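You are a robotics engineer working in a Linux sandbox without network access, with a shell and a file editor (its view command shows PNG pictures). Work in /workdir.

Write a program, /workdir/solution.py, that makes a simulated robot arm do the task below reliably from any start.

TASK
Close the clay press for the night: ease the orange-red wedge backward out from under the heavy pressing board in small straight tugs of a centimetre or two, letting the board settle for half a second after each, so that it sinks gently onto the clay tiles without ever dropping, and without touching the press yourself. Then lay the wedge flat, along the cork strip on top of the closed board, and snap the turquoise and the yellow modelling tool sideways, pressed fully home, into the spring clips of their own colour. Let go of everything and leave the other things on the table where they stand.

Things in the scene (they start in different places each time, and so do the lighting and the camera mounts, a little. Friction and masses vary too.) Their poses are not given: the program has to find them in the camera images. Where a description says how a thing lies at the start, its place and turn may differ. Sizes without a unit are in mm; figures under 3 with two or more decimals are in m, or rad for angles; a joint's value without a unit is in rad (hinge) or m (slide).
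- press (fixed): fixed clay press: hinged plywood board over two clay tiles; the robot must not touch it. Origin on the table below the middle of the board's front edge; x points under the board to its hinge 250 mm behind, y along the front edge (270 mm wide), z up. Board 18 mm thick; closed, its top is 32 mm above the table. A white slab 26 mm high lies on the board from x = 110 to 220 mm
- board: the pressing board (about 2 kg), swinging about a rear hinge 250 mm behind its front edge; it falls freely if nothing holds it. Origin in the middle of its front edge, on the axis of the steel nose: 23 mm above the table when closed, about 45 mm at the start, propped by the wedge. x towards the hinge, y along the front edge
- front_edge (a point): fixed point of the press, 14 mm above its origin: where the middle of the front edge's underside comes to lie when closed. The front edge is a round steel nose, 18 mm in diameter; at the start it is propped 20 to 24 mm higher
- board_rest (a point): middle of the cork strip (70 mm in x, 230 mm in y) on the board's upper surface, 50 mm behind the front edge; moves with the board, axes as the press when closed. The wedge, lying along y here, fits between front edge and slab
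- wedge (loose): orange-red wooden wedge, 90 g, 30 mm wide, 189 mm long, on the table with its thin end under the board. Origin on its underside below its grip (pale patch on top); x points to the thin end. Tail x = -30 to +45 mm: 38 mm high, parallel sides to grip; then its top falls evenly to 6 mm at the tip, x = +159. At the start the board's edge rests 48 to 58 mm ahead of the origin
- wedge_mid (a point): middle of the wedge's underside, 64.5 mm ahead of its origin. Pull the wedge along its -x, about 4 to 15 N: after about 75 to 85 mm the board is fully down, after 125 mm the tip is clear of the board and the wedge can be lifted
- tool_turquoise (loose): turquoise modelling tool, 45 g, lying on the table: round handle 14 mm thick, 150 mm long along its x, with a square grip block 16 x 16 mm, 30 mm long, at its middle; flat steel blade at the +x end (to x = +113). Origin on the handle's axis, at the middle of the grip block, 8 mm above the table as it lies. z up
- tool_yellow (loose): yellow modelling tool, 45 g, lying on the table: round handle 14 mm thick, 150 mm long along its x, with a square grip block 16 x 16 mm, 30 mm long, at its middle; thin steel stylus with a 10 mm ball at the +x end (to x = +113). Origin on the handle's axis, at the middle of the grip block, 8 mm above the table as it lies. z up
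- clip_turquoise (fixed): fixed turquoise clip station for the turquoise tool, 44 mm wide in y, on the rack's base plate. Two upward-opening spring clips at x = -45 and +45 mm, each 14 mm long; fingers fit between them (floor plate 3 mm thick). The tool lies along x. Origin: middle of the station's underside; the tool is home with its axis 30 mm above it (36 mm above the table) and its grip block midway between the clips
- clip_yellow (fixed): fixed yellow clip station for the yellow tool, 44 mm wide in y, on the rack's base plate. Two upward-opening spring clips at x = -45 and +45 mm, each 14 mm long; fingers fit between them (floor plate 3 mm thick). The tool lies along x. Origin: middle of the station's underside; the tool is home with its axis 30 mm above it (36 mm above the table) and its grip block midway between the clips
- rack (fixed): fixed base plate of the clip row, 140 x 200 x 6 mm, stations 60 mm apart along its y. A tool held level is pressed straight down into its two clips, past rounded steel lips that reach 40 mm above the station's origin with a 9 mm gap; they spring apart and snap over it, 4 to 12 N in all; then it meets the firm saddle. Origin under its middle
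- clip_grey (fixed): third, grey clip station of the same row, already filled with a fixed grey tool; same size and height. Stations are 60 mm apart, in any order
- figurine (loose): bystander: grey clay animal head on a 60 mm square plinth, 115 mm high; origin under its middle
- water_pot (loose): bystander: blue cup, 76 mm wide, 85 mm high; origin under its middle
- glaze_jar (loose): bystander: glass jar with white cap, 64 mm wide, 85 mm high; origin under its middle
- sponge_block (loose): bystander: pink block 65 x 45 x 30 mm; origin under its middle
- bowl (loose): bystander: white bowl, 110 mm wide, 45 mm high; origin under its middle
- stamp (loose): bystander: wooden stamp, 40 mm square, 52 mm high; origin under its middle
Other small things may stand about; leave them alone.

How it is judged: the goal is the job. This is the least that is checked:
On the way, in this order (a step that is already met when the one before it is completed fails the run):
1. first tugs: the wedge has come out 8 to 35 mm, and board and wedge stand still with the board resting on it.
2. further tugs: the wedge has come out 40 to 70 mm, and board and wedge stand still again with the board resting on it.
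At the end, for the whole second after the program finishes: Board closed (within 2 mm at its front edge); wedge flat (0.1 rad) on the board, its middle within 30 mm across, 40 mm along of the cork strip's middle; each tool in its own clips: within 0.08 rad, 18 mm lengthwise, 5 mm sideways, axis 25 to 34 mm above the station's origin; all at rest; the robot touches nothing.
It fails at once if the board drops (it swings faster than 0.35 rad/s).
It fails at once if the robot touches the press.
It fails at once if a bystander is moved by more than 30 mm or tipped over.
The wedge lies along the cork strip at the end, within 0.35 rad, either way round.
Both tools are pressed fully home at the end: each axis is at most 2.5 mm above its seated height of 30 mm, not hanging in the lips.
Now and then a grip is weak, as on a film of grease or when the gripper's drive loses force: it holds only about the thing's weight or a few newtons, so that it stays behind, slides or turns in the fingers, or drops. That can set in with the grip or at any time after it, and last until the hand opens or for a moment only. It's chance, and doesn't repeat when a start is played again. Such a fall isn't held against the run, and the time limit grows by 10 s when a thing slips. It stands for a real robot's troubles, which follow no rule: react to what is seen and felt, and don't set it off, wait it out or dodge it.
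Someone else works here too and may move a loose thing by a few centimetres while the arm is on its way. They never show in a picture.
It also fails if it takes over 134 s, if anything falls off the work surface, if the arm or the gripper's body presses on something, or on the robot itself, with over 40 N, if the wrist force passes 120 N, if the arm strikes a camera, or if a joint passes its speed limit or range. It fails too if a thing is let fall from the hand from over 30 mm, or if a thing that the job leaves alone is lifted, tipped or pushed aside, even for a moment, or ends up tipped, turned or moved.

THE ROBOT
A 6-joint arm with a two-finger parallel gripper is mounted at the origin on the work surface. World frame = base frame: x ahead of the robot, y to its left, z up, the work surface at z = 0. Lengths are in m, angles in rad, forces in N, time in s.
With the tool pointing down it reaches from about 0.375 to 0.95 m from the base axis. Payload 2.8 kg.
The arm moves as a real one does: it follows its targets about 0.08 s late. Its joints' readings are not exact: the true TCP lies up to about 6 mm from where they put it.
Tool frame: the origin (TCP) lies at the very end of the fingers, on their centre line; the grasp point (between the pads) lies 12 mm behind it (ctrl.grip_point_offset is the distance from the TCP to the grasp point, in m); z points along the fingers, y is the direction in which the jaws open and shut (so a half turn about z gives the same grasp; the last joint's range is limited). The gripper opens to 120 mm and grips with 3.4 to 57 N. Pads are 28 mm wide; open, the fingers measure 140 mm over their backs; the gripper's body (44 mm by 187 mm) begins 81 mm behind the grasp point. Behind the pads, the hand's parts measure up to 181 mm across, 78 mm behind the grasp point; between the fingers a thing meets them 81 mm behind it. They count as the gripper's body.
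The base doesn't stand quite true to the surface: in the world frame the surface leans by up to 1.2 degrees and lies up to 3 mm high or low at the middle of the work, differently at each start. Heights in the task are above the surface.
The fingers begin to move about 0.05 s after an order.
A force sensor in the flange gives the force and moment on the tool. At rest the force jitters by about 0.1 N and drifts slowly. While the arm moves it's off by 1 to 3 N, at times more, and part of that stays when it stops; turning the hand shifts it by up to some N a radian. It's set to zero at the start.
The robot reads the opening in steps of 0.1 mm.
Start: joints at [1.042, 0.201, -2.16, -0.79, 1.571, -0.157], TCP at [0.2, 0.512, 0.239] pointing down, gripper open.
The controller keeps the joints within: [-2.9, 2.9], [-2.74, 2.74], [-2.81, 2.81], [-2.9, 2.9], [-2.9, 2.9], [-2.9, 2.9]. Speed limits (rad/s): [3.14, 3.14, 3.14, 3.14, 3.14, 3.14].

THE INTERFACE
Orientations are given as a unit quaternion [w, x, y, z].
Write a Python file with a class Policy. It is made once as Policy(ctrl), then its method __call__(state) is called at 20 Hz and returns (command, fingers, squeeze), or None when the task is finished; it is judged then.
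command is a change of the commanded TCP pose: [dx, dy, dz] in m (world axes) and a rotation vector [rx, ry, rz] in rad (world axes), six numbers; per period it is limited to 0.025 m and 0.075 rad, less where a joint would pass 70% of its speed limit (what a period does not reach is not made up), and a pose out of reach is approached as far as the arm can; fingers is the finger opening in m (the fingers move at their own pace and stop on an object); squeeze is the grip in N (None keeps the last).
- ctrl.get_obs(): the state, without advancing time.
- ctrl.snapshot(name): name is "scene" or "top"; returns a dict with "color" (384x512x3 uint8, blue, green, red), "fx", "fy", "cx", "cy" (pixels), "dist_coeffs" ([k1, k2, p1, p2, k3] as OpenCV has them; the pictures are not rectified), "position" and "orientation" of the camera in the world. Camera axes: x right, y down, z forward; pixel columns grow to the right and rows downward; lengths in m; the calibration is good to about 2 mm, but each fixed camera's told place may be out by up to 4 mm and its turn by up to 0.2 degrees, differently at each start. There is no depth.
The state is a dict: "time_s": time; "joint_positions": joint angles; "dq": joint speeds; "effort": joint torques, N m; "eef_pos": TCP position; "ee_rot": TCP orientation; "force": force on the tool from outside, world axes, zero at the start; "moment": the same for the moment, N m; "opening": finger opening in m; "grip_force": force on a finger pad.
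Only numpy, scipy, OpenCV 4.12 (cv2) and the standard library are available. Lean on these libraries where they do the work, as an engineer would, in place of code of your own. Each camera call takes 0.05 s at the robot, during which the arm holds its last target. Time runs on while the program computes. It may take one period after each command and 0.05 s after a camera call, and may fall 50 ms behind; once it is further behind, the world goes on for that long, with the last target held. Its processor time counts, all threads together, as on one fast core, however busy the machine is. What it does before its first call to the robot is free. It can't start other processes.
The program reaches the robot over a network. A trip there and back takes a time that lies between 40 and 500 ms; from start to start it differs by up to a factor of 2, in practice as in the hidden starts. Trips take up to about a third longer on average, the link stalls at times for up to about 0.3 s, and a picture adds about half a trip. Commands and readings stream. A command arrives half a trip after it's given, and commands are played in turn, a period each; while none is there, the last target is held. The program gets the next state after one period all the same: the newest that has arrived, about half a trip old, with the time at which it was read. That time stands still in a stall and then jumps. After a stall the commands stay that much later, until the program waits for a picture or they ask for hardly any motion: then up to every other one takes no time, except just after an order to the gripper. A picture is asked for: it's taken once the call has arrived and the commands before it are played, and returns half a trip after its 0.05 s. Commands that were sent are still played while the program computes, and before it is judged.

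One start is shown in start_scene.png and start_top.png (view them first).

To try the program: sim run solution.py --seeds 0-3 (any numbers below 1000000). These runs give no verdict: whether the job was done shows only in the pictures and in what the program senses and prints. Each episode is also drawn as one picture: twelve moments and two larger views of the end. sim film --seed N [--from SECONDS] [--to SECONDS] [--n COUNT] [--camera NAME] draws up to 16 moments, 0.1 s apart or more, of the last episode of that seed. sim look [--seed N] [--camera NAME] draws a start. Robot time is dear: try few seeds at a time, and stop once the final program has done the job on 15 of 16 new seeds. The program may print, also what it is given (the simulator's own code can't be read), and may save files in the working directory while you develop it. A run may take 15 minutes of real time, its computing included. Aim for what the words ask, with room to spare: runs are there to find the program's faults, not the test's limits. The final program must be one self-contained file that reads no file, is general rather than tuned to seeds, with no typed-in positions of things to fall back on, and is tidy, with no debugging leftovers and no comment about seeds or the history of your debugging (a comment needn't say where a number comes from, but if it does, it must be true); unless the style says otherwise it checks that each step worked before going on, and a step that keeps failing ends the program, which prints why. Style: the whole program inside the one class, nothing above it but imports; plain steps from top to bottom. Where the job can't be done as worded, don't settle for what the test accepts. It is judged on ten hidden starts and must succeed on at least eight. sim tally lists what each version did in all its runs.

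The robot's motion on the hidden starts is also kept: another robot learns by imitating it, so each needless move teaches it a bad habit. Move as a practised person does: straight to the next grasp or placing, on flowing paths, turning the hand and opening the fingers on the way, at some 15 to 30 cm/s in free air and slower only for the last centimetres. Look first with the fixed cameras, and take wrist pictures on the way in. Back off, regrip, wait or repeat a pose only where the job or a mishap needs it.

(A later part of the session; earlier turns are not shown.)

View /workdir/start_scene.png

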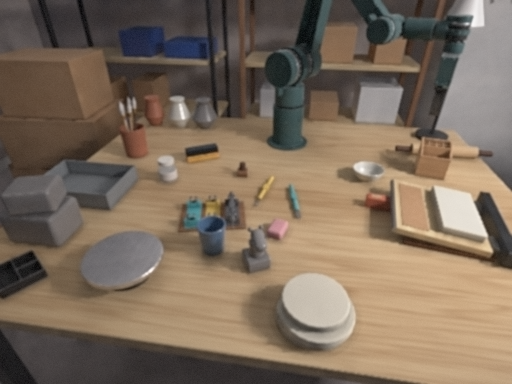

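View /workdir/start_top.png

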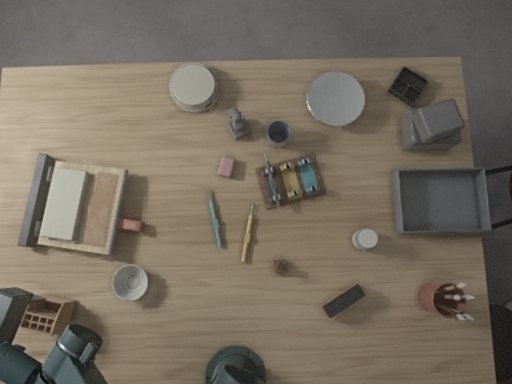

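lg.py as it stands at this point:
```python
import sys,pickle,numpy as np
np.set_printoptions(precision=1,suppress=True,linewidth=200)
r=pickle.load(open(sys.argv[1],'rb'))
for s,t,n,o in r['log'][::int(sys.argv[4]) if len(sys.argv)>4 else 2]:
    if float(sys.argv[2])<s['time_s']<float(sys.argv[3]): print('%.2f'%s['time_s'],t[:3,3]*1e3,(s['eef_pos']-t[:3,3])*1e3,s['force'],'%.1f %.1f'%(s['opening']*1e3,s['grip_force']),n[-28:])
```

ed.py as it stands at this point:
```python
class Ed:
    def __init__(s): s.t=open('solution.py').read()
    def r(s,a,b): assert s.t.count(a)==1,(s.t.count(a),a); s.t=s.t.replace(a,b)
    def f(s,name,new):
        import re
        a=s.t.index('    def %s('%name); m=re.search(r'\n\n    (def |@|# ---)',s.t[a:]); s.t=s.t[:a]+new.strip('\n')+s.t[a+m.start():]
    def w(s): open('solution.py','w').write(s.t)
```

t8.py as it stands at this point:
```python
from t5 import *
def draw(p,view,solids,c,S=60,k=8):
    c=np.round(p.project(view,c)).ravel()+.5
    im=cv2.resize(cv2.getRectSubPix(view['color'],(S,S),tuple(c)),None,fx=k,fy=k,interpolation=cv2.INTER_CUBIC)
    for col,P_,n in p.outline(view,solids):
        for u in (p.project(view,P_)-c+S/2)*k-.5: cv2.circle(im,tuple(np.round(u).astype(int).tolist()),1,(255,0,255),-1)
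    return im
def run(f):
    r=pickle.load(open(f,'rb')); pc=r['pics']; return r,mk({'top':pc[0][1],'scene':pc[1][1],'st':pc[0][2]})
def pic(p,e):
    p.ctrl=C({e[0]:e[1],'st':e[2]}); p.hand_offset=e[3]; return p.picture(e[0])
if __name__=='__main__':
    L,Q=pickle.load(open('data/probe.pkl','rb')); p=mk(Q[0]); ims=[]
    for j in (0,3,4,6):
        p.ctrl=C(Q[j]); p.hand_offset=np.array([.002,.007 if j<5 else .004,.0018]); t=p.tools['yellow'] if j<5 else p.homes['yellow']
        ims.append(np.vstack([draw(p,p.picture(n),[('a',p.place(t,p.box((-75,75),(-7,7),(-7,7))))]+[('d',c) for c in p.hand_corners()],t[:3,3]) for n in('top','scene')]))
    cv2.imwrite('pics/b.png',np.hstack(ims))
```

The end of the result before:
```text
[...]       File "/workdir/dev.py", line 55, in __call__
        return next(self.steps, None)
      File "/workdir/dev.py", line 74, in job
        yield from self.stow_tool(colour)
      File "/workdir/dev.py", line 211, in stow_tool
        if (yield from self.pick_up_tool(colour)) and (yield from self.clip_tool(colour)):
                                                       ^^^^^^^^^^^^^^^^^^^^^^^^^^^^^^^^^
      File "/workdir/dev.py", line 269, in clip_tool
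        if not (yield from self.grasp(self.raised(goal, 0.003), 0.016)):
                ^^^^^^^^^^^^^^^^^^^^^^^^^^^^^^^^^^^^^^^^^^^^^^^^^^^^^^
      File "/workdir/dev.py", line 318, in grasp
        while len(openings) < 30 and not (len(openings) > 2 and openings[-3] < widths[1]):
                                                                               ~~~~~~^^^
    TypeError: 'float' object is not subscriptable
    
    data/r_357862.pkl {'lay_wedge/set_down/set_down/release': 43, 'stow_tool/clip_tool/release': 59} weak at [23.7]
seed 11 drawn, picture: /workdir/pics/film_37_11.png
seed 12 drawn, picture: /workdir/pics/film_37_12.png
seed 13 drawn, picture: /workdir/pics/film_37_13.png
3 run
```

```bash
cd /workdir; python3 lg.py data/r_335106.pkl 41.5 42.5 1; python3 - <<'E'
from ed import *; e=Ed()
e.r('0.003), 0.016)','0.003), self.TOOL_WIDTHS)')
e.f('press_down','''
    def press_down(self, goal, speed):
        """Press a tool down, giving way sideways, until something firmer than the lips is felt.

        Returns how far short of the expected saddle that was, or None if the hand went well past it.
        """
        zero = self.state["force"].copy()
        saddle, touched = 0.0, False  # height above the goal at which the saddle is expected
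        while (sent := self.height(self.hand()) - self.height(goal)) > -0.007 and not self.hand_empty():
            reached = self.height(self.hand_now()) - self.height(goal)
            _, sideways, up = (self.state["force"] - zero) @ goal[:3, :3]
            if up > 3.5 and reached < 0.024 and not touched:
                saddle, touched = max(reached - self.LIP_TRAVEL, 0), True
            if up > 18:
                yield from self.move((self.raised(self.hand_now(), -0.001), self.FAST))
                return reached - saddle
            down = np.interp(sent - saddle, (0.0, 0.004), (0.004, speed))
            give = 0.0008 * (sideways - np.clip(sideways, -1.5, 1.5)) if sent > saddle else 0.0
            yield self.command(self.target @ self.pose(np.array([0, give, -down]) * self.PERIOD))
        return None
''')
e.r('    TUG = 0.018\n','    LIP_TRAVEL = 0.0135  # from a tool\'s first touch of the lips to the saddle\n    TUG = 0.018\n')
e.w()
E
cat > weaktail.py <<'E'
    done=None
    def command(s,t):
        c,f,q=super().command(t)
        import sys; fr=sys._getframe(); n=[]
        while fr: n.append(fr.f_code.co_name); fr=fr.f_back
        if s.done is None: s.done=set(); s.on=None
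        for k in('lay_wedge','press_down'):
            if k in n and k not in s.done: s.done.add(k); s.on=k
        if f>0: s.on=None
        return c,f,(3.4 if s.on else q)
E
(cat solution.py; echo "VERB=0"; cat devtail.py weaktail.py) > dev.py; sim run dev.py --seeds 13-15 | grep -v offset;(cat solution.py; echo "VERB=0"; cat devtail.py) > dev.py; sim run dev.py --seeds 16-19
```

```text
41.52 [539.3 102.   18.3] [ 2.2 11.1 -0.9] [-0.1  1.2 -8.2] 29.9 34.7 draw_wedge/tug_wedge/hold
41.56 [539.3 102.   18.3] [ 2.4  9.2 -0.9] [ 0.4  1.3 -7.9] 29.9 34.7 draw_wedge/tug_wedge/hold
41.61 [539.3 102.   18.3] [ 2.   6.7 -0.9] [ 0.   0.8 -6.7] 29.9 34.7 draw_wedge/tug_wedge/hold
41.68 [539.3 102.   18.3] [ 1.5  3.5 -0.8] [ 0.1  1.4 -4.5] 29.9 34.7 draw_wedge/tug_wedge/hold
41.74 [539.3 102.   18.3] [ 1.2  1.6 -0.8] [-0.6  1.5 -3.2] 29.9 34.7 draw_wedge/release
42.35 [539.3 102.   18.3] [ 0.5  0.3 -0.6] [2.9 0.2 0.2] 30.0 7.5 draw_wedge/release
42.40 [539.3 102.   18.3] [ 0.3  0.2 -0.6] [ 2.4  0.4 -1. ] 29.8 35.0 draw_wedge/release
42.46 [539.3 102.   18.3] [ 0.2  0.1 -0.6] [ 2.9  0.1 -2.4] 29.8 35.0 draw_wedge/release
seed 13: ran (59.14 s, 0.61 s of it while the program computed)
  peaks (forces smoothed over 0.04 s; joint_speed as a share of its limit): {'wrist_N': 57.68, 'joint_speed': 0.51}; upsets: ['tool_turquoise was moved 32 mm at 12.9 s']
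  printed:
    1.2 plane [-5.7  4.7  6.1] wedge [-50.1   9.8  -0. ] -0.001
    23.3 set True [ 0.3  0.  -2. ]
    The wedge has slipped; looking for it.
    24.1 track red [ 1.4 -4.5] 0.72
    30.6 set True [-0.2  0.5 -2. ]
    34.5 track turquoise [-11.5 -31.5] 0.86
    34.5 track turquoise [-6.  -1.5] 0.84
    The turquoise tool has been moved.
    42.7 press False [ 0.8 -0.  -3.3]
    The turquoise tool slid in the fingers; gripping it again.
    46.0 press True [ 0.6  1.6 12.4]
    48.7 track yellow [3. 3.] 0.89
    48.7 track yellow [-1.5  1.5] 0.91
    54.8 press True [ 0.2  0.6 -2.4]
    56.7 track red None 0.51
    The wedge has slipped; looking for it.
    57.4 track red [ 5.6 -3.1] 0.83
    data/r_357862.pkl {'stow_tool/clip_tool/release': 48, 'stow_tool/clip_tool/press_down/press_down/move': 31} weak at [20.6]
seed 14: ran (61.41 s, 0.82 s of it while the program computed)
  peaks (forces smoothed over 0.04 s; joint_speed as a share of its limit): {'wrist_N': 42.59, 'joint_speed': 0.52}
  printed:
    1.1 plane [11.1 -5.6 -8.4] wedge [-51.3  25.5  -0. ] 0.004
    The wedge is not held; gripping it again.
    24.6 set True [ 0.5  0.1 -1.9]
    The wedge has slipped; looking for it.
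    25.3 track red [-4.5  0. ] 0.64
    31.5 set True [-0.2  0.7 -1.8]
    34.9 track turquoise [-0. -3.] 0.70
    34.9 track turquoise [-0. -3.] 0.67
    44.0 press False [ 1.1  0.  -3.5]
    The turquoise tool slid in the fingers; gripping it again.
    47.1 press True [ 0.4  0.7 11.2]
    50.4 track yellow [ 4.  -4.5] 0.84
    50.4 track yellow [-2.9 -2.9] 0.84
    57.1 press True [ 0.6 -0.4 -2.4]
    59.0 track red None 0.47
    The wedge has slipped; looking for it.
    59.6 track red [7.  1.4] 0.82
    data/r_326715.pkl {'stow_tool/clip_tool/release': 34} weak at [6.6]
seed 15: ran (53.88 s, 0.77 s of it while the program computed)
  peaks (forces smoothed over 0.04 s; joint_speed as a share of its limit): {'wrist_N': 108.65, 'joint_speed': 0.53}
  printed:
    0.9 plane [ 3.6 15.3 -5.6] wedge [-56.6  19.5  -0.1] 0.001
    20.0 set True [ 0.5 -0.1 -1.7]
    The wedge has slipped; looking for it.
    20.6 track red [-1.6 -2.9] 0.74
    26.7 set True [-0.   0.6 -1.7]
    30.0 track yellow [ 0.  -3.2] 0.93
    30.0 track yellow [ 0.  -0.1] 0.93
    The yellow tool has been moved.
    38.1 press False [ 0.6 -0.1 -3.5]
    The yellow tool slid in the fingers; gripping it again.
    41.0 press True [ 0.7  1.5 12.3]
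    43.9 track turquoise [-0.  0.] 0.90
    43.9 track turquoise [3. 0.] 0.88
    50.1 press True [-0.3  0.6 -2.5]
    51.8 track red None 0.26
    The wedge has slipped; looking for it.
    52.2 track red [22.  -1.2] 0.84
    data/r_309194.pkl {'recover_wedge/grasp/move': 69, 'recover_wedge/grasp/hold': 78, 'recover_wedge/grasp': 86, 'stow_tool/clip_tool/release': 47} weak at [17.5]
seed 13 drawn, picture: /workdir/pics/film_40_13.png
seed 14 drawn, picture: /workdir/pics/film_40_14.png
seed 15 drawn, picture: /workdir/pics/film_40_15.png
3 run
seed 16: ran (43.83 s, 0.68 s of it while the program computed)
  peaks (forces smoothed over 0.04 s; joint_speed as a share of its limit): {'wrist_N': 46.28, 'joint_speed': 0.55}; upsets: ['tool_turquoise was moved 20 mm at 8.2 s']
  printed:
    0.8 plane [-1.4 -7.1 -2.1] wedge [-60.   33.7   0. ] 0.001
    4.3 offset [ 2.2 -3.5  6. ] sup 0.33 err [ 0.1  0.4 -0.2]
    20.5 set True [-0.1  0.6 -2. ]
    23.3 offset [ 3.2 -3.2 -0.1] sup 0.48 err [-0.2  0.5 -0.5]
    23.3 track yellow [ 8.5 -2.9] 0.89
    23.3 track yellow [ 6.  -3.1] 0.87
    28.1 offset [ 3.8 -7.1  1. ] sup 0.40 err [-0.7  0.9 -0.7]
    31.0 press True [-0.5  1.3 -0.5]
    34.0 offset [ 4.8 -6.2 -0.5] sup 0.40 err [ 0.1  0.6 -0.1]
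    34.0 track turquoise [ 13. -13.] 0.85
    34.0 track turquoise [ 5.9 -1.5] 0.76
    The turquoise tool has been moved.
    39.9 press True [-0.3  0.8  0.2]
    41.7 track red None 0.38
    The wedge has slipped; looking for it.
    42.2 track red [ 5.5 -1.5] 0.84
    data/r_324259.pkl {'stow_tool/clip_tool/release': 37} weak at []
seed 17: ran (57.63 s, 0.64 s of it while the program computed)
  peaks (forces smoothed over 0.04 s; joint_speed as a share of its limit): {'wrist_N': 41.4, 'joint_speed': 0.54}
  printed:
    1.0 plane [ 2.2 17.4 -5.6] wedge [-53.   -8.7  -0.1] -0.000
    5.4 offset [-0.4  4.   0.2] sup 0.53 err [-0.4  0.5 -1.3]
    5.4 track turquoise [ 1.5 -3. ] 0.81
    5.4 track turquoise [ 1.5 -3. ] 0.86
    10.4 offset [0.5 0.8 2. ] sup 0.38 err [-0.2  0.8 -0.5]
    13.9 press False [ 0.6 -0.1 -3.3]
    The turquoise tool slid in the fingers; gripping it again.
    16.9 press True [ 0.5  0.5 12.7]
    21.6 offset [1.9 4.8 0.6] sup 0.40 err [-0.6  0.2 -1.8]
    39.6 set True [-0.   0.7 -2. ]
    43.0 offset [ 2.   1.9 -0.5] sup 0.38 err [0.5 0.2 0.4]
    43.0 track yellow [ 2.9 -1.6] 0.87
    43.0 track yellow [-1.6 -1.4] 0.86
    The yellow tool is not home; looking for it.
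    46.9 track yellow [-1.6 -1.4] 0.83
    48.6 offset [ 0.7 -0.9  0.7] sup 0.41 err [ 1.1 -1.2  1.1]
    48.6 track yellow [ 6. -0.] 0.82
    48.6 track yellow [ 0. -0.] 0.86
    54.3 press True [ 1.2 -0.5  0.3]
    56.1 track red [-1.6  1.5] 0.77
    data/r_340937.pkl {'stow_tool/clip_tool/release': 37} weak at [7.5]
seed 18: ran (70.17 s, 1.22 s of it while the program computed)
  peaks (forces smoothed over 0.04 s; joint_speed as a share of its limit): {'wrist_N': 56.15, 'joint_speed': 0.54}; upsets: ['tool_turquoise was moved 35 mm at 5.4 s']
  printed:
    0.9 plane [ 18.4   2.4 -11.4] wedge [-49.2  12.4   0.1] 0.001
    4.5 offset [2.2 2.5 9.9] sup 0.27 err [ 0.   0.3 -0.6]
    21.9 set True [-0.1  0.4 -2. ]
    25.0 offset [ 5.   2.7 -0.5] sup 0.51 err [-0.2  0.4 -0.5]
    25.0 track turquoise [37.5  7. ] 0.83
    25.0 track turquoise [-1.4 -1.4] 0.78
    The turquoise tool has been moved.
    30.1 offset [4.  1.8 0.1] sup 0.37 err [-0.8  1.4 -1.9]
    31.7 press True [ 4.5 -5.8 13.2]
    The turquoise tool is not home; looking for it.
    32.8 track turquoise None -0.40
    36.2 fallen turquoise [ 0.1 -8.4 10.2] yaw -0.33 pitch 0.16 sc 0.86
    39.0 offset [3.5 1.4 1.2] sup 0.45 err [ 0.4  0.  -0.6]
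    44.0 press True [-0.2  3.2  8.7]
    The turquoise tool is not home; looking for it.
    47.8 fallen turquoise [-1.9  0.1 -3.2] yaw -0.01 pitch 0.02 sc 0.69
    50.6 offset [ 3.8  0.4 -0.2] sup 0.38 err [-0.9  1.  -2. ]
    57.6 press True [ 0.8 -0.  -4.1]
    60.3 offset [3.  0.7 1.2] sup 0.54 err [ 0.3 -0.2  0.3]
    60.3 track yellow [8.6 4.4] 0.90
    60.3 track yellow [2.9 1.5] 0.89
    The yellow tool has been moved.
    66.8 press True [-0.6  1.8 -2.6]
    68.7 track red [-0.5 -4. ] 0.89
    data/r_305239.pkl {'stow_tool/clip_tool/release': 44} weak at []
seed 19: ran (46.73 s, 0.77 s of it while the program computed)
  peaks (forces smoothed over 0.04 s; joint_speed as a share of its limit): {'wrist_N': 44.57, 'joint_speed': 0.52}
  printed:
    1.0 plane [ 8.4  8.8 -0. ] wedge [-50.1  23.6  -0. ] 0.002
    4.5 offset [2.3 1.5 4.2] sup 0.32 err [ 0.1  0.4 -0.7]
    22.6 set True [-0.1  0.6 -1.9]
    26.7 offset [4.8 2.5 7. ] sup 0.46 err [-0.4  0.5 -1. ]
    26.7 track yellow [-23.   -1.5] 0.77
    26.7 track yellow [-2.9 -1.4] 0.70
    The yellow tool has been moved.
    31.8 offset [4.1 3.  5.9] sup 0.42 err [-0.3  1.5 -1.7]
    35.3 press True [ 0.   0.3 -3.3]
    38.0 offset [3.5 0.3 6.3] sup 0.39 err [-0.1 -0.8  0.3]
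    38.0 track turquoise [-3. -3.] 0.85
    38.0 track turquoise [-3. -3.] 0.82
    43.6 press True [ 0.1  0.7 -1.6]
    45.3 track red [1.4 1.6] 0.62
    data/r_324954.pkl {'stow_tool/clip_tool/release': 34} weak at []
seed 16 drawn, picture: /workdir/pics/film_44_16.png
seed 17 drawn, picture: /workdir/pics/film_44_17.png
seed 18 drawn, picture: /workdir/pics/film_44_18.png
seed 19 drawn, picture: /workdir/pics/film_44_19.png
4 run
```

```bash
cd /workdir; python3 lg.py data/r_309194.pkl 19.8 23.5 3; python3 lg.py data/r_305239.pkl 26.3 32 3; python3 - <<'E'
from t8 import *
ims=[]
for f,t,c in(('324954',0,'yellow'),('324954',26.2,'yellow'),('305239',24.5,'turquoise'),('305239',30.1,None),('324954',45.3,'top')):
    r,p=run(f'data/r_{f}.pkl'); e=min([e for e in r['pics'] if e[0]==('top' if c=='top' else 'scene')],key=lambda e:abs(e[2]['time_s']-t)); v=pic(p,e)
    T=p.tools[c] if c in p.tools else p.homes['yellow' if c else 'turquoise']; u=tuple(np.round(p.project(v,T[:3,3]))+.5)
    cr=lambda a:cv2.resize(cv2.getRectSubPix(a,(66,66),u),None,fx=6,fy=6,interpolation=cv2.INTER_CUBIC)
    ims.append(np.vstack([draw(p,v,[('a',p.place(T,p.tool_corners))],T[:3,3],66,6),cr((np.dstack([v['grey']>.2,p.tint(v,'yellow'),p.tint(v,'turquoise')])*255).astype(np.uint8))]))
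cv2.imwrite('pics/a.png',np.hstack(ims))
E
```

View /workdir/pics/a.png

View /workdir/pics/film_44_19.png

```text
19.95 [408.4 171.3   0.3] [-0.   0.3 -0.4] [-0.8  0.   0.2] 41.4 0.0 ge/set_down/set_down/release
20.66 [408.8 172.2   0.3] [-0.2 -0.6 -0.3] [-0.2 -0.1  0.8] 54.1 0.0 recover_wedge/grasp/move
20.77 [410.6 176.4   0.5] [-2.1 -4.8 -0.5] [-0.2 -0.1  0.7] 54.1 0.0 recover_wedge/grasp/move
20.95 [413.4 182.7   0.7] [ -4.8 -11.   -0.7] [-0.2 -0.2  0.7] 54.1 0.0 recover_wedge/grasp/move
21.11 [416.3 189.5   0.9] [ -6.6 -17.5  -1. ] [ 0.2 -0.9  0.1] 54.1 0.0 recover_wedge/grasp/move
21.24 [417.5 192.    1. ] [ -7.6 -18.7  -1.9] [-10.9 -12.3  28.7] 54.1 14.1 recover_wedge/grasp/move
21.39 [411.9 178.3   0.3] [-1.9 -4.9 -1.2] [-23.7 -28.   50.9] 54.2 25.3 recover_wedge/grasp/move
21.52 [409.8 173.3   0.1] [ 0.3  0.3 -0.8] [-35.2 -40.   70.1] 54.2 35.1 recover_wedge/grasp/hold
21.69 [409.8 173.3   0.1] [ 0.5  0.4 -0.7] [-44.9 -51.8  86. ] 54.3 43.1 recover_wedge/grasp
21.86 [409.8 173.3   0.1] [ 0.3  0.2 -0.8] [-21.1 -25.   33.3] 54.2 16.9 recover_wedge/grasp
21.99 [409.8 173.3   0.1] [ 0.1  0.1 -0.9] [-9.7 -8.7 16.2] 54.1 7.9 recover_wedge/grasp
22.16 [409.8 173.3   0.1] [-3.9  2.9 -1.2] [-21.   -4.2  26.1] 38.6 12.7 recover_wedge/grasp
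22.33 [409.8 173.3   1.8] [-2.7  4.  -3. ] [-12.4   1.   15.5] 30.0 35.7 recover_wedge/lay_wedge/move
22.48 [409.8 173.3  21.5] [ -2.7   4.  -22.7] [-12.2   1.1  15.6] 30.0 35.7 recover_wedge/lay_wedge/move
22.57 [409.8 173.3  46.2] [ -2.7   4.  -47.3] [-12.2   0.9  15.6] 30.0 35.7 recover_wedge/lay_wedge/move
22.77 [409.8 173.3  54.9] [ -2.7   4.  -56. ] [-10.9   1.7  11.2] 30.0 34.8 recover_wedge/lay_wedge/move
26.38 [528.2  81.6   4.1] [-0.6 -0.5  5.9] [2.6 0.7 0.7] 38.0 0.0 tool/pick_up_tool/grasp/hold
26.54 [528.2  81.6   4.1] [-0.4  0.3  2.3] [ 1.3  0.9 -0.1] 38.0 0.0 stow_tool/pick_up_tool/grasp
26.71 [528.2  81.6   4.1] [-0.4  0.5 -0.4] [ 1.3  0.9 -0.1] 38.0 0.0 stow_tool/pick_up_tool/grasp
26.81 [528.2  81.6   4.1] [-0.3  0.6 -0.6] [1.4 1.  0.4] 38.0 0.0 stow_tool/pick_up_tool/grasp
27.00 [528.2  81.6   4.1] [-0.2  0.6 -0.5] [1.8 1.5 0.1] 15.8 34.8 stow_tool/pick_up_tool/grasp
27.14 [528.2  81.6  18.7] [ -0.2   0.6 -15.1] [1.8 1.5 0.2] 15.8 34.8 w_tool/clip_tool/travel/move
27.27 [528.2  81.6  53.5] [ -0.2   0.6 -50. ] [1.8 1.4 0.3] 15.8 34.8 w_tool/clip_tool/travel/move
27.44 [528.3  79.6  95.1] [ -0.3   2.6 -91.5] [ 1.9  1.4 -0.1] 15.8 34.8 w_tool/clip_tool/travel/move
27.61 [529.1  64.5 129.7] [   0.9   17.7 -116.1] [ 4.1  1.5 -1.1] 15.8 34.8 w_tool/clip_tool/travel/move
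27.75 [530.4  37.2 144. ] [  0.5  45.  -98.5] [ 3.1  1.  -0.2] 15.8 34.8 w_tool/clip_tool/travel/move
27.90 [532.2   0.5 143.9] [ -0.4  81.7 -55.6] [ 3.7  2.  -1.5] 15.8 34.8 w_tool/clip_tool/travel/move
28.05 [534.3 -42.7 143.9] [ -2.  114.6 -17.9] [ 2.1  1.4 -0.1] 15.8 34.8 w_tool/clip_tool/travel/move
28.18 [536.6 -89.7 143.8] [ -3.9 139.3  -0.1] [ 2.7  2.4 -0.1] 15.8 34.8 w_tool/clip_tool/travel/move
28.35 [ 538.9 -137.4  143.7] [ -5.8 147.8   0.2] [ 1.9  3.2 -0.6] 15.8 34.8 w_tool/clip_tool/travel/move
28.51 [ 541.2 -183.2  143.7] [ -7.3 148.5   0.9] [ 1.8  2.8 -1.7] 15.8 34.8 w_tool/clip_tool/travel/move
28.64 [ 543.2 -224.1  143.6] [ -6.4 147.6   2.1] [ 2.3  1.8 -1.4] 15.8 34.8 w_tool/clip_tool/travel/move
28.81 [ 544.8 -257.3  143.5] [ -5.4 130.5   1.9] [ 3.2  1.4 -1.2] 15.8 34.8 w_tool/clip_tool/travel/move
28.96 [ 545.9 -279.9  138. ] [ -4.  106.7   7.3] [ 2.2  0.4 -0.6] 15.8 34.8 w_tool/clip_tool/travel/move
29.10 [ 546.3 -289.1  113.7] [-2.4 76.3 31.4] [ 2.2  0.5 -1.3] 15.8 34.8 w_tool/clip_tool/travel/move
29.23 [ 546.3 -289.1   87.5] [-0.8 44.8 57.4] [ 1.6 -0.1 -0.8] 15.8 34.8 w_tool/clip_tool/travel/move
29.41 [ 546.3 -289.1   78.5] [ 1.1 13.6 63.1] [ 3.9 -0.5  1.1] 15.8 34.8 w_tool/clip_tool/travel/move
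29.53 [ 546.4 -289.1   76.8] [-1.   3.6 44.5] [ 2.9  1.8 -1.6] 15.8 34.8 stow_tool/clip_tool/move
30.18 [ 546.8 -288.6   61. ] [-1.5  0.6 15.5] [ 2.3  1.3 -1.1] 15.8 34.8 stow_tool/clip_tool/move
30.35 [ 547.  -288.3   52.9] [-1.3 -0.  24.1] [ 2.3  1.5 -0.7] 15.8 34.8 stow_tool/clip_tool/move
30.49 [ 547.  -288.3   50.2] [ 0.6 -1.2 27.4] [3.3 0.9 1.2] 15.8 34.8 p_tool/press_down/press_down
30.67 [ 547.1 -288.3   47.5] [-0.3 -0.9 13.4] [ 2.8  1.1 -0.8] 15.8 34.8 p_tool/press_down/press_down
30.77 [ 547.1 -288.3   44.8] [-2.4  0.8  5.9] [ 2.3  2.4 -2.1] 15.8 34.8 p_tool/press_down/press_down
30.97 [ 547.2 -288.3   42.1] [-0.4 -0.9  8. ] [ 2.2  0.8 -0.7] 15.8 34.8 p_tool/press_down/press_down
31.10 [ 547.2 -288.3   39.4] [-0.8 -0.6  8. ] [2.2 0.2 0. ] 15.8 34.8 p_tool/press_down/press_down
31.23 [ 547.3 -288.3   36.7] [-0.2 -0.9  9.2] [1.  2.6 5.3] 15.8 34.8 p_tool/press_down/press_down
31.41 [ 547.3 -288.1   34.4] [ 2.1 -2.6 11.3] [-1.8  4.3 15.3] 15.8 34.8 p_tool/press_down/press_down
31.56 [ 549.4 -290.5   42.6] [ 1.7 -1.9  2.6] [-1.3  3.9 20.3] 15.8 34.8 l/press_down/press_down/move
31.71 [ 549.9 -291.1   44.5] [ 2.6 -2.1 -0.3] [-2.4  5.8 27.7] 15.8 35.1 stow_tool/clip_tool/release
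31.88 [ 549.9 -291.1   44.5] [ 3.9 -2.9 -1.6] [ 2.8  2.9 22.9] 15.9 35.6 stow_tool/clip_tool/release
31.93 [ 549.9 -291.1   44.5] [ 3.8 -2.9 -1.5] [ 2.1  3.  21.8] 15.9 35.6 stow_tool/clip_tool/release
```

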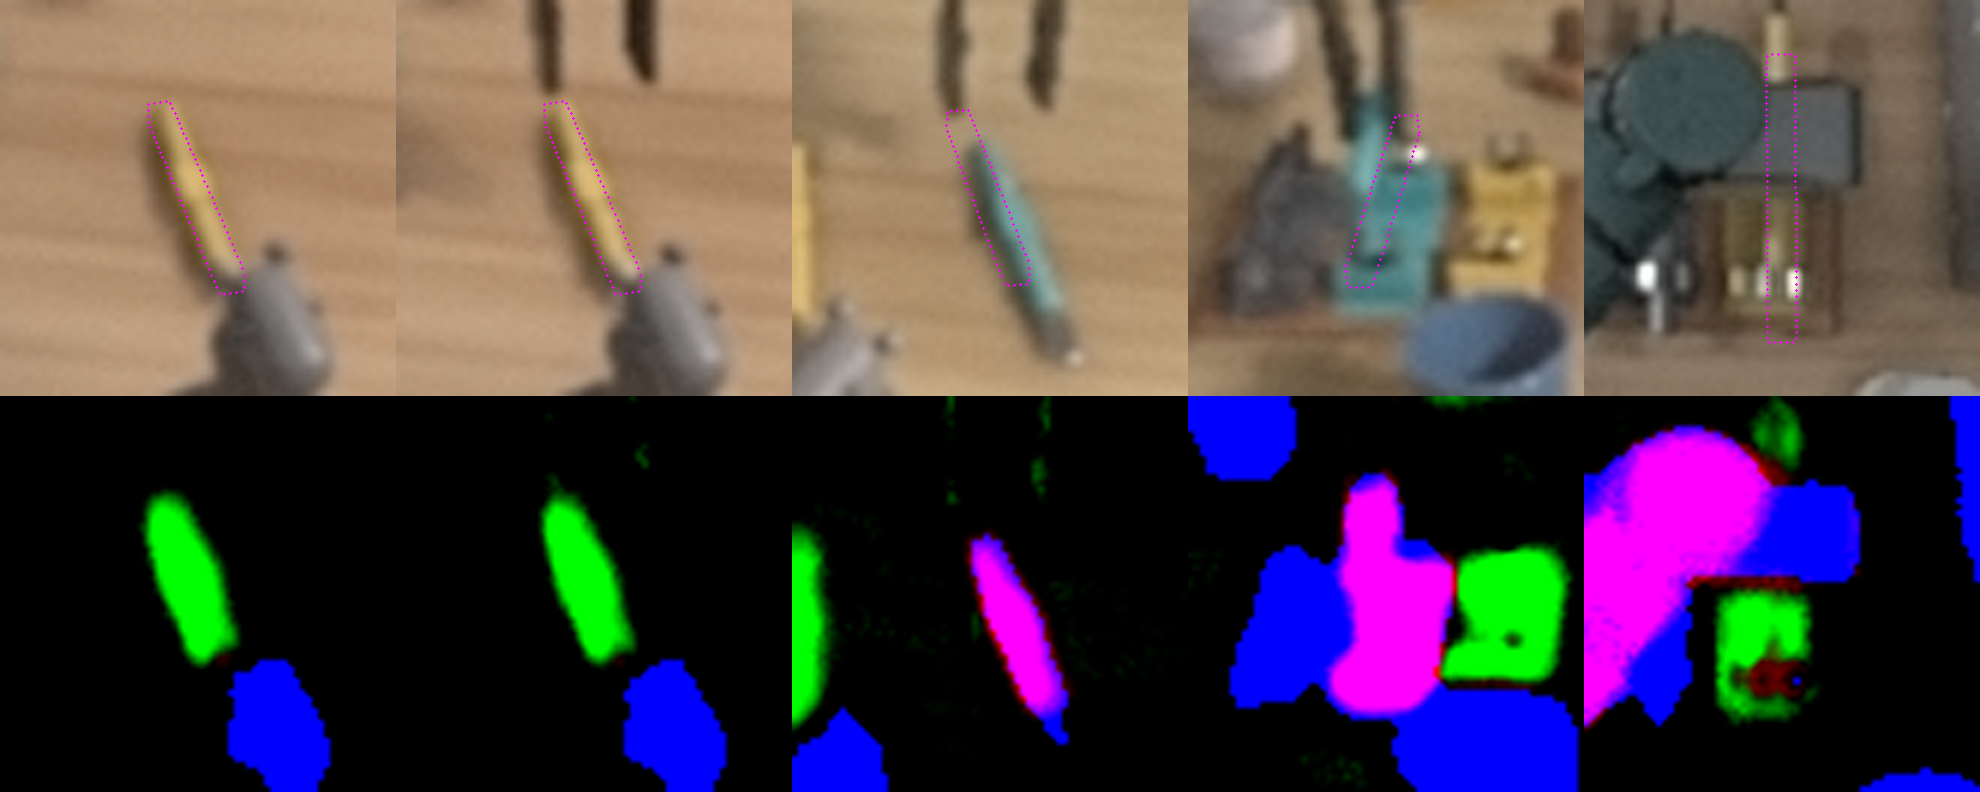

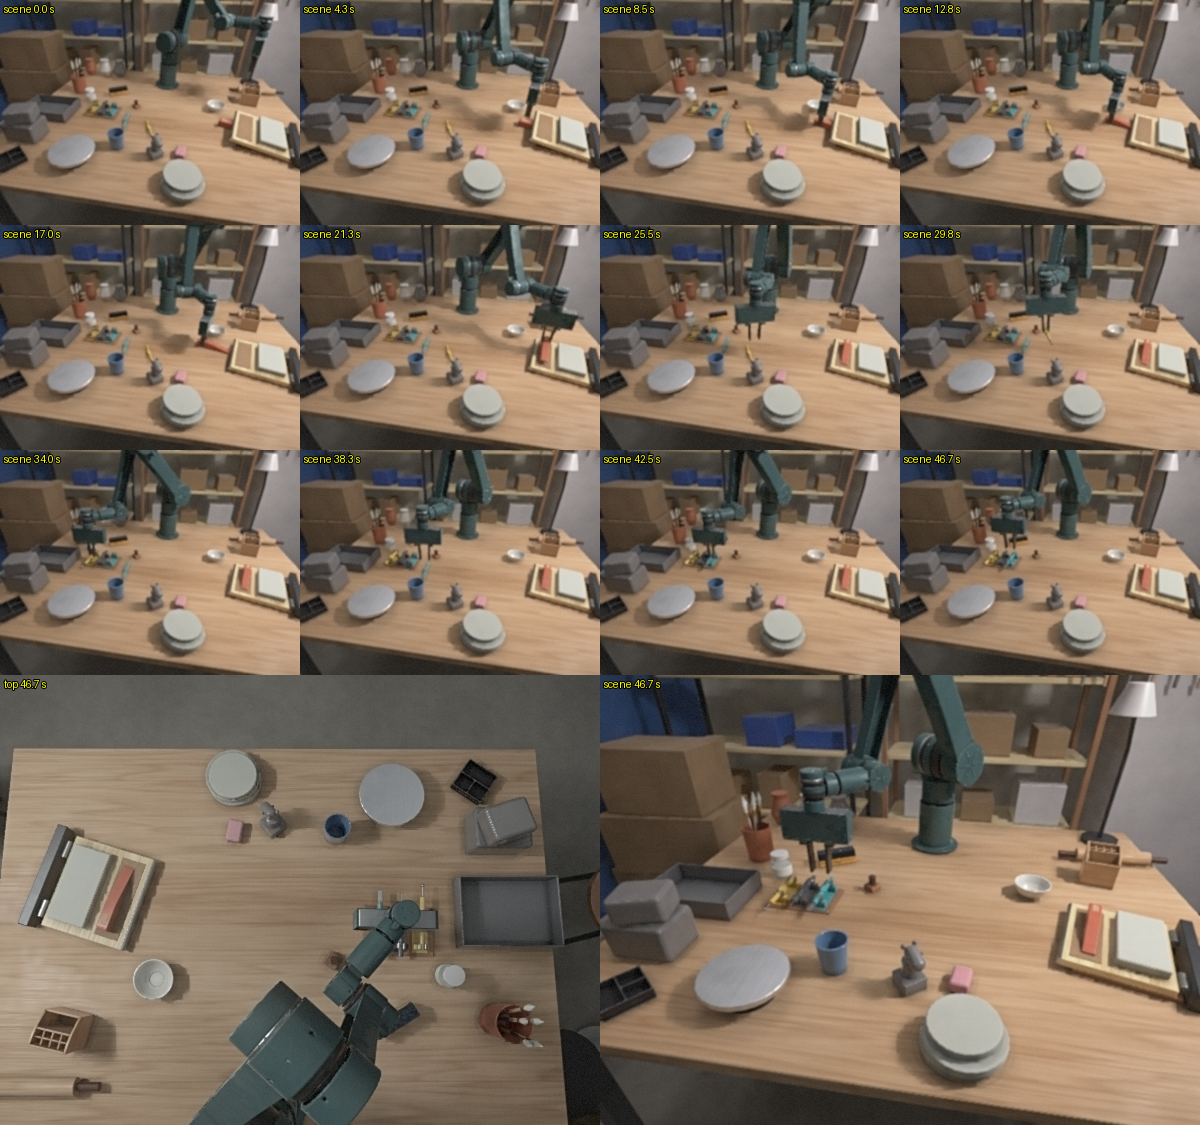

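```bash
cd /workdir; cat > t15.py <<'E'
from t8 import *; import glob
for f in sorted(glob.glob('data/r_*.pkl')):
    r,p=run(f); L=r['log']; pc=r['pics']; idx=[i for i,l in enumerate(L) if l[2].endswith('press_down')]
    for seg in np.split(idx,np.where(np.diff(idx)>3)[0]+1) if idx else []:
        z=L[seg[0]][0]['force']; c=min(('yellow','turquoise'),key=lambda c:np.linalg.norm((p.homes[c]-L[seg[0]][1])[:2,3])); H=p.homes[c]
        F=np.array([(L[i][0]['force']-z)@H[:3,:3] for i in seg]); Q=np.array([p.place(np.linalg.inv(H),(L[i][0]['eef_pos']+L[i][3])[None])[0] for i in seg])*1e3; M=np.array([L[i][0]['moment'][2]-L[seg[0]][0]['moment'][2] for i in seg])
        m=(F[:,2]<0.5)&(Q[:,2]<Q[-1,2]+4)
        if m.sum()>2 and F[:,2].max()>15: print(f[7:13],c[:3],H[:2,3]*1e3,'yaw %.2f'%p.yaw(H),'Fy %.1f y %.1f centre %.1f  Mz %.2f lips %.1f  off'%(F[m,1].mean(),Q[m,1].mean(),Q[m,1].mean()+F[m,1].mean()/1.6,M[m].mean(),F[Q[:,2]>Q[-1,2]+5,2].max()),L[seg[0]][3]*1e3)
E
python3 t15.py
cat > t16.py <<'E'
from t8 import *; import glob
ims=[]
for f in sorted(glob.glob('data/r_*.pkl')):
    r,p=run(f); pc=r['pics']; vs=[pic(p,pc[j]) for j in(2,3)]; rd=p.reading(); parts=[('dark',c) for c in p.hand_shape()]
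    if abs(p.yaw(rd))<.8: continue
    best=lambda vs,parts,G,sl=.01:max([p.fit(vs,parts,g,sl,0) for g in G],key=lambda a:a[1])[0]
    G=p.variations(rd,*[(-.005,.005)]*3); a=best(vs,parts,G)
    b=best(vs,parts+[(None,p.box((-38,38),(-38,38),(181,330)))],G)
    c=best(vs[:1],parts[:2]+[(None,parts[2][1])],p.variations(a,z=(-.008,0)),(0,.001,.01))
    e=[e for e in pc[4:] if e[0]=='scene' and abs(e[2]['opening']-.038)<.002][0]; v=pic(p,e); r2=p.reading()
    d=best([v],[('dark',c_) for c_ in p.hand_shape()],p.variations(p.pose((a-rd)[:3,3])@r2,z=(-.008,0)),(0,.005,.01))
    print(f[7:13],(a-rd)[:3,3]*1e3,'err: full, wrist, fingers',np.array([(k-rd)[2,3]-(d-r2)[2,3] for k in(a,b,c)])*1e3)
    s=a.copy(); s[2,3]=rd[2,3]+(d-r2)[2,3]; ims.append(draw(p,vs[0],[(c_,p.place(s,k)) for c_,k in parts],s[:3,3]+[0,0,.09],S=100,k=6)[:,160:440])
ims+=[ims[0]*0]*14
cv2.imwrite('pics/a.png',np.vstack([np.hstack(ims[:7]),np.hstack(ims[7:14])]))
E
python3 t16.py
```

View /workdir/pics/a.png

```text
293534 [-0.1 -2.  11.2] err: full, wrist, fingers [  6.    3.8 -11.2]
305196 [-0.9 -0.4  2.2] err: full, wrist, fingers [-0.2  0.2 -0.5]
305239 [2.2 2.5 9.9] err: full, wrist, fingers [11.7  3.4 -8.3]
309194 [ 1.2  1.2 13.7] err: full, wrist, fingers [12.5 10.1 -2.1]
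310671 [3.9 1.5 7.6] err: full, wrist, fingers [ 7.6  9.  -3.2]
324259 [ 2.2 -3.5  6. ] err: full, wrist, fingers [ 7.8  8.7 -1.4]
324260 [ 5.8 -0.2 13.1] err: full, wrist, fingers [2.7 3.3 0.3]
324954 [2.3 1.5 4.2] err: full, wrist, fingers [-1.8  0.  -1. ]
325418 [ 1.4 -0.6  5.3] err: full, wrist, fingers [-0.5 -0.3 -1.1]
326715 [0.7 2.4 1.6] err: full, wrist, fingers [  0.4   0.8 -12.9]
331236 [2.3 7.8 0.4] err: full, wrist, fingers [ 1.4  0.9 -0.5]
349116 [ 3.8 -2.3  7.1] err: full, wrist, fingers [ 6.4 11.1 -8.8]
357862 [ 3.4 -1.5 11.9] err: full, wrist, fingers [ 6.9  8.4 -1.6]
364966 [ 2.5 -0.9  3.7] err: full, wrist, fingers [-0.5 -0.9 -3.6]
Traceback (most recent call last):
  File "/workdir/t15.py", line 8, in <module>
    if m.sum()>2 and F[:,2].max()>15: print(f[7:13],c[:3],H[:2,3]*1e3,'yaw %.2f'%p.yaw(H),'Fy %.1f y %.1f centre %.1f  Mz %.2f lips %.1f  off'%(F[m,1].mean(),Q[m,1].mean(),Q[m,1].mean()+F[m,1].mean()/1.6,M[m].mean(),F[Q[:,2]>Q[-1,2]+5,2].max()),L[seg[0]][3]*1e3)
                                                                                                                                                                                                                        ~~~~~~~~~~~~~~~~~~~~~~~~~^^
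ValueError: zero-size array to reduction operation maximum which has no identity
```

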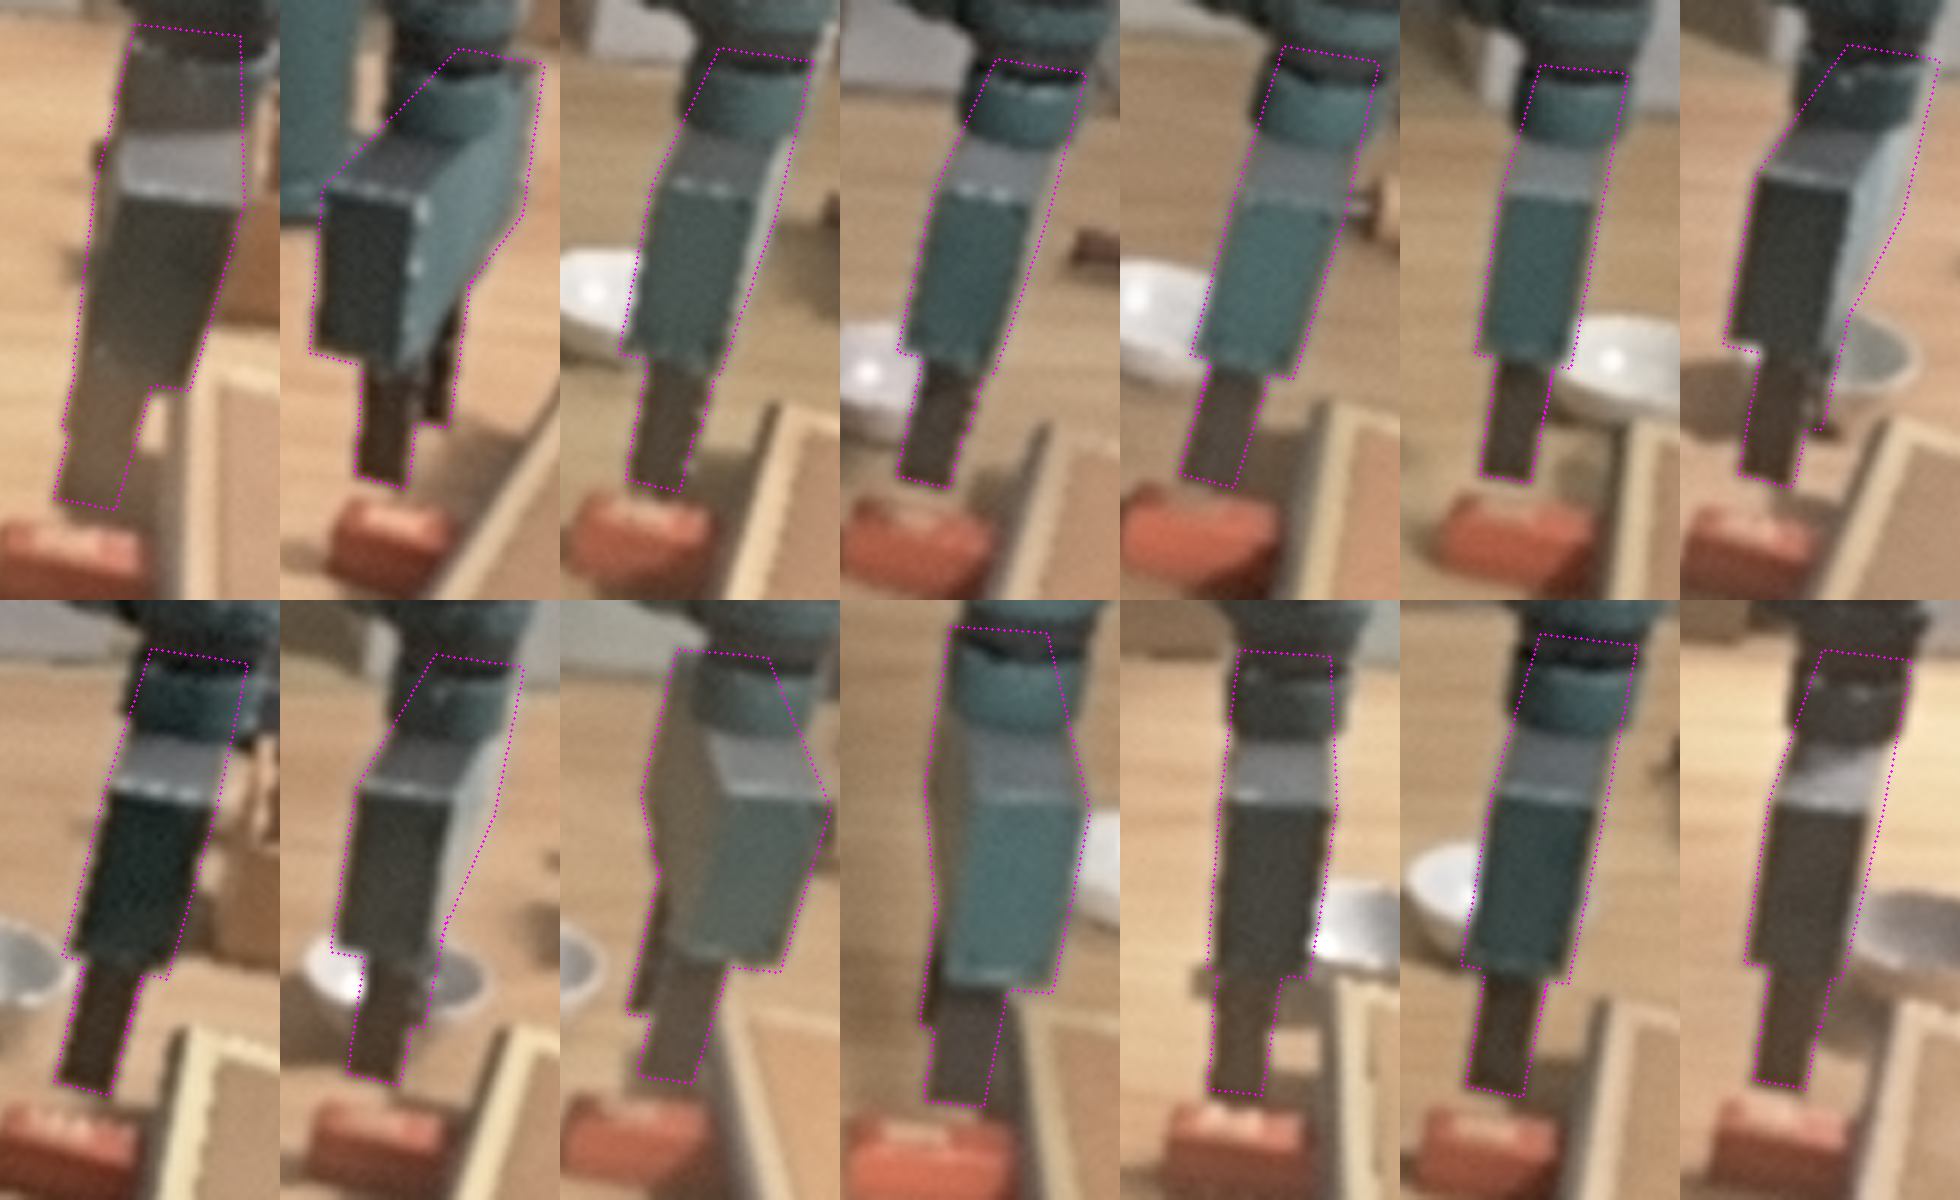

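```bash
cd /workdir; sed -i 's/+5,2\].max()/+5,2].max(initial=0)/' t15.py; python3 t15.py; cat > t17.py <<'E'
from t8 import *; import glob, solution, inspect
rng=np.random.default_rng(0); o=[]
for f in sorted(glob.glob('data/r_*.pkl')):
    r,p=run(f); v=p.start_views['scene']; g0=v['grey']
    for c,t in p.tools.items():
        row=[]; s=t@p.pose([*rng.uniform(-.03,.03,2),0],rng.uniform(-.3,.3))
        for k,a in((1,0),(5,.05)):
            v['grey']=cv2.dilate(g0,np.ones((k,k)))+a
            q=p.track(v,c,s,.07); row+=[(np.linalg.inv(t)@x)[0,3]*1e3 for x in(q,p.fit_lying_tool([v],c,q))]
        o.append(row)
o=np.array(o); print(o[::2].T.astype(int)); print(o[1::2].T.astype(int)); print(o.mean(0),o.std(0))
E
python3 t17.py
```

```text
293534 yel [ 643.3 -268.5] yaw -0.12 Fy 0.0 y 2.2 centre 2.2  Mz 0.00 lips 0.0  off [-0.5 -1.3  4.3]
293534 tur [ 650.5 -209. ] yaw -0.12 Fy 0.4 y 2.4 centre 2.7  Mz 0.00 lips 0.0  off [-0.5 -1.3  4.3]
304793 yel [ 495.3 -383. ] yaw -0.04 Fy 1.9 y 1.4 centre 2.5  Mz -0.04 lips 5.8  off [ 4.6 -5.4  4.8]
304793 tur [ 493.2 -443. ] yaw -0.04 Fy 3.4 y 1.5 centre 3.7  Mz -0.00 lips 3.9  off [ 4.6 -5.4  4.8]
305196 tur [ 478.5 -379.4] yaw 0.09 Fy 0.7 y 0.8 centre 1.2  Mz -0.04 lips 3.8  off [-0.5 -4.3  4.2]
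305239 tur [ 551.3 -286.5] yaw 0.17 Fy 5.1 y 1.4 centre 4.6  Mz -0.07 lips 0.2  off [4.  1.8 0.1]
309194 yel [ 509.6 -344.3] yaw 0.03 Fy -1.1 y 1.9 centre 1.2  Mz -0.02 lips 0.0  off [4.7 0.2 2.9]
309194 tur [ 508.  -284.3] yaw 0.03 Fy 3.3 y 1.0 centre 3.0  Mz -0.03 lips 5.1  off [4.7 0.2 2.9]
310671 tur [ 451.8 -422.5] yaw -0.22 Fy 3.7 y 2.8 centre 5.1  Mz 0.14 lips 11.1  off [ 5.2 -0.1  2.4]
318179 yel [ 553.  -431.5] yaw -0.04 Fy 2.5 y 1.2 centre 2.7  Mz -0.01 lips 7.2  off [ 2.1 -1.2  5.9]
318179 tur [ 555.1 -371.6] yaw -0.04 Fy 2.8 y 1.3 centre 3.1  Mz -0.01 lips 5.9  off [ 2.1 -1.2  5.9]
324259 yel [ 455.2 -343.5] yaw -0.16 Fy 2.2 y 2.3 centre 3.6  Mz 0.00 lips 6.6  off [ 3.8 -7.1  1. ]
324259 tur [ 464.9 -284.3] yaw -0.16 Fy 3.8 y 1.3 centre 3.7  Mz -0.06 lips 5.8  off [ 3.8 -7.1  1. ]
324954 yel [ 468.  -413.2] yaw -0.03 Fy 2.0 y 1.1 centre 2.3  Mz -0.06 lips 5.4  off [4.1 3.  5.9]
324954 tur [ 471.9 -293.3] yaw -0.03 Fy 1.2 y 1.3 centre 2.0  Mz -0.09 lips 5.3  off [4.1 3.  5.9]
325418 yel [ 486.4 -260.7] yaw -0.04 Fy 3.4 y 1.5 centre 3.7  Mz 0.02 lips 9.0  off [ 0.4 -3.2  6.1]
325418 tur [ 484.1 -320.6] yaw -0.04 Fy 2.5 y 1.1 centre 2.7  Mz -0.01 lips 5.3  off [ 0.4 -3.2  6.1]
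326715 tur [ 548.2 -428. ] yaw 0.08 Fy 0.7 y 1.7 centre 2.1  Mz -0.06 lips 0.0  off [2.5 0.3 2.8]
326715 yel [ 543.7 -368.2] yaw 0.08 Fy 3.2 y 1.4 centre 3.4  Mz 0.01 lips 4.6  off [2.5 0.3 2.8]
335106 tur [ 493.7 -281.7] yaw -0.24 Fy -7.1 y -1.0 centre -5.4  Mz 0.02 lips 5.3  off [-0.8 -5.6  2.3]
340937 tur [ 536.  -335.8] yaw -0.21 Fy 1.0 y 0.5 centre 1.1  Mz -0.03 lips 5.7  off [0.5 0.8 2. ]
340937 tur [ 536.  -335.8] yaw -0.21 Fy -0.2 y 1.0 centre 0.9  Mz -0.01 lips 0.0  off [0.5 0.8 2. ]
340937 yel [ 560.7 -218.4] yaw -0.21 Fy -0.2 y 0.4 centre 0.2  Mz -0.06 lips 4.7  off [0.5 0.8 2. ]
349116 tur [ 471.6 -431.4] yaw -0.16 Fy 4.5 y 1.9 centre 4.7  Mz 0.06 lips 4.2  off [ 3.3 -4.3  2.4]
349116 yel [ 490.8 -312.9] yaw -0.16 Fy 4.1 y 1.0 centre 3.6  Mz 0.02 lips 4.9  off [ 3.3 -4.3  2.4]
357862 tur [ 487.4 -385.4] yaw -0.21 Fy -0.7 y 2.1 centre 1.7  Mz -0.01 lips 0.0  off [ 4.5 -0.7  6.6]
357862 yel [ 512.7 -268. ] yaw -0.21 Fy 3.0 y 1.0 centre 2.9  Mz -0.01 lips 3.2  off [ 4.5 -0.7  6.6]
362964 tur [ 577.  -247.9] yaw 0.04 Fy 2.8 y 0.7 centre 2.4  Mz -0.05 lips 5.2  off [ 1.1 -4.5  1.4]
362964 yel [ 581.8 -367.7] yaw 0.04 Fy 2.2 y 1.2 centre 2.6  Mz -0.05 lips 4.6  off [ 1.1 -4.5  1.4]
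364966 yel [ 630.2 -206.2] yaw -0.24 Fy 1.8 y 0.7 centre 1.8  Mz -0.02 lips 6.3  off [ 1.4 -3.8  3.1]
364966 tur [ 602.  -322.9] yaw -0.24 Fy 2.5 y 0.9 centre 2.5  Mz -0.07 lips 3.6  off [ 1.4 -3.8  3.1]
[[-11   6   0  -1   0  -2   4   3   9   0  -9   3  -1   5   0  -8  -3   4   4   0]
 [ -8   2  -3   0   1   0   4   1   5  -2  -9   2   0   6  -1  -6  -2   2   1  -3]
 [-11   6   0  -1   0  -2   4   3   9   0   0   3  -1   5   0  -8  -3   4   4   0]
 [ -8   2  -3   0   1   0   4   1   5  -2  -1   2   0   6  -1  -6  -2   2   1  -3]]
[[-3  4  1  0  2  7 -4 -1  0 -4  0  0 -3 -3  1  0  3  0 -6  0]
 [-4  1 -2  0  1  5 -4 -1 -2 -5 -2 -2 -6 -1 -1 -2  1 -1 -6 -1]
 [-3 -3  0  0  2  7 -4  1  0 -4  0 -5 -3 -3  1 -1  3 -2 -6  0]
 [-4 -4 -2  0  1  5 -4  0 -2 -5 -2 -4 -6 -1 -1 -2  1 -2 -5  0]]
[-0.1 -1.2 -0.1 -1.1] [4.4 3.6 4.2 3.5]
```

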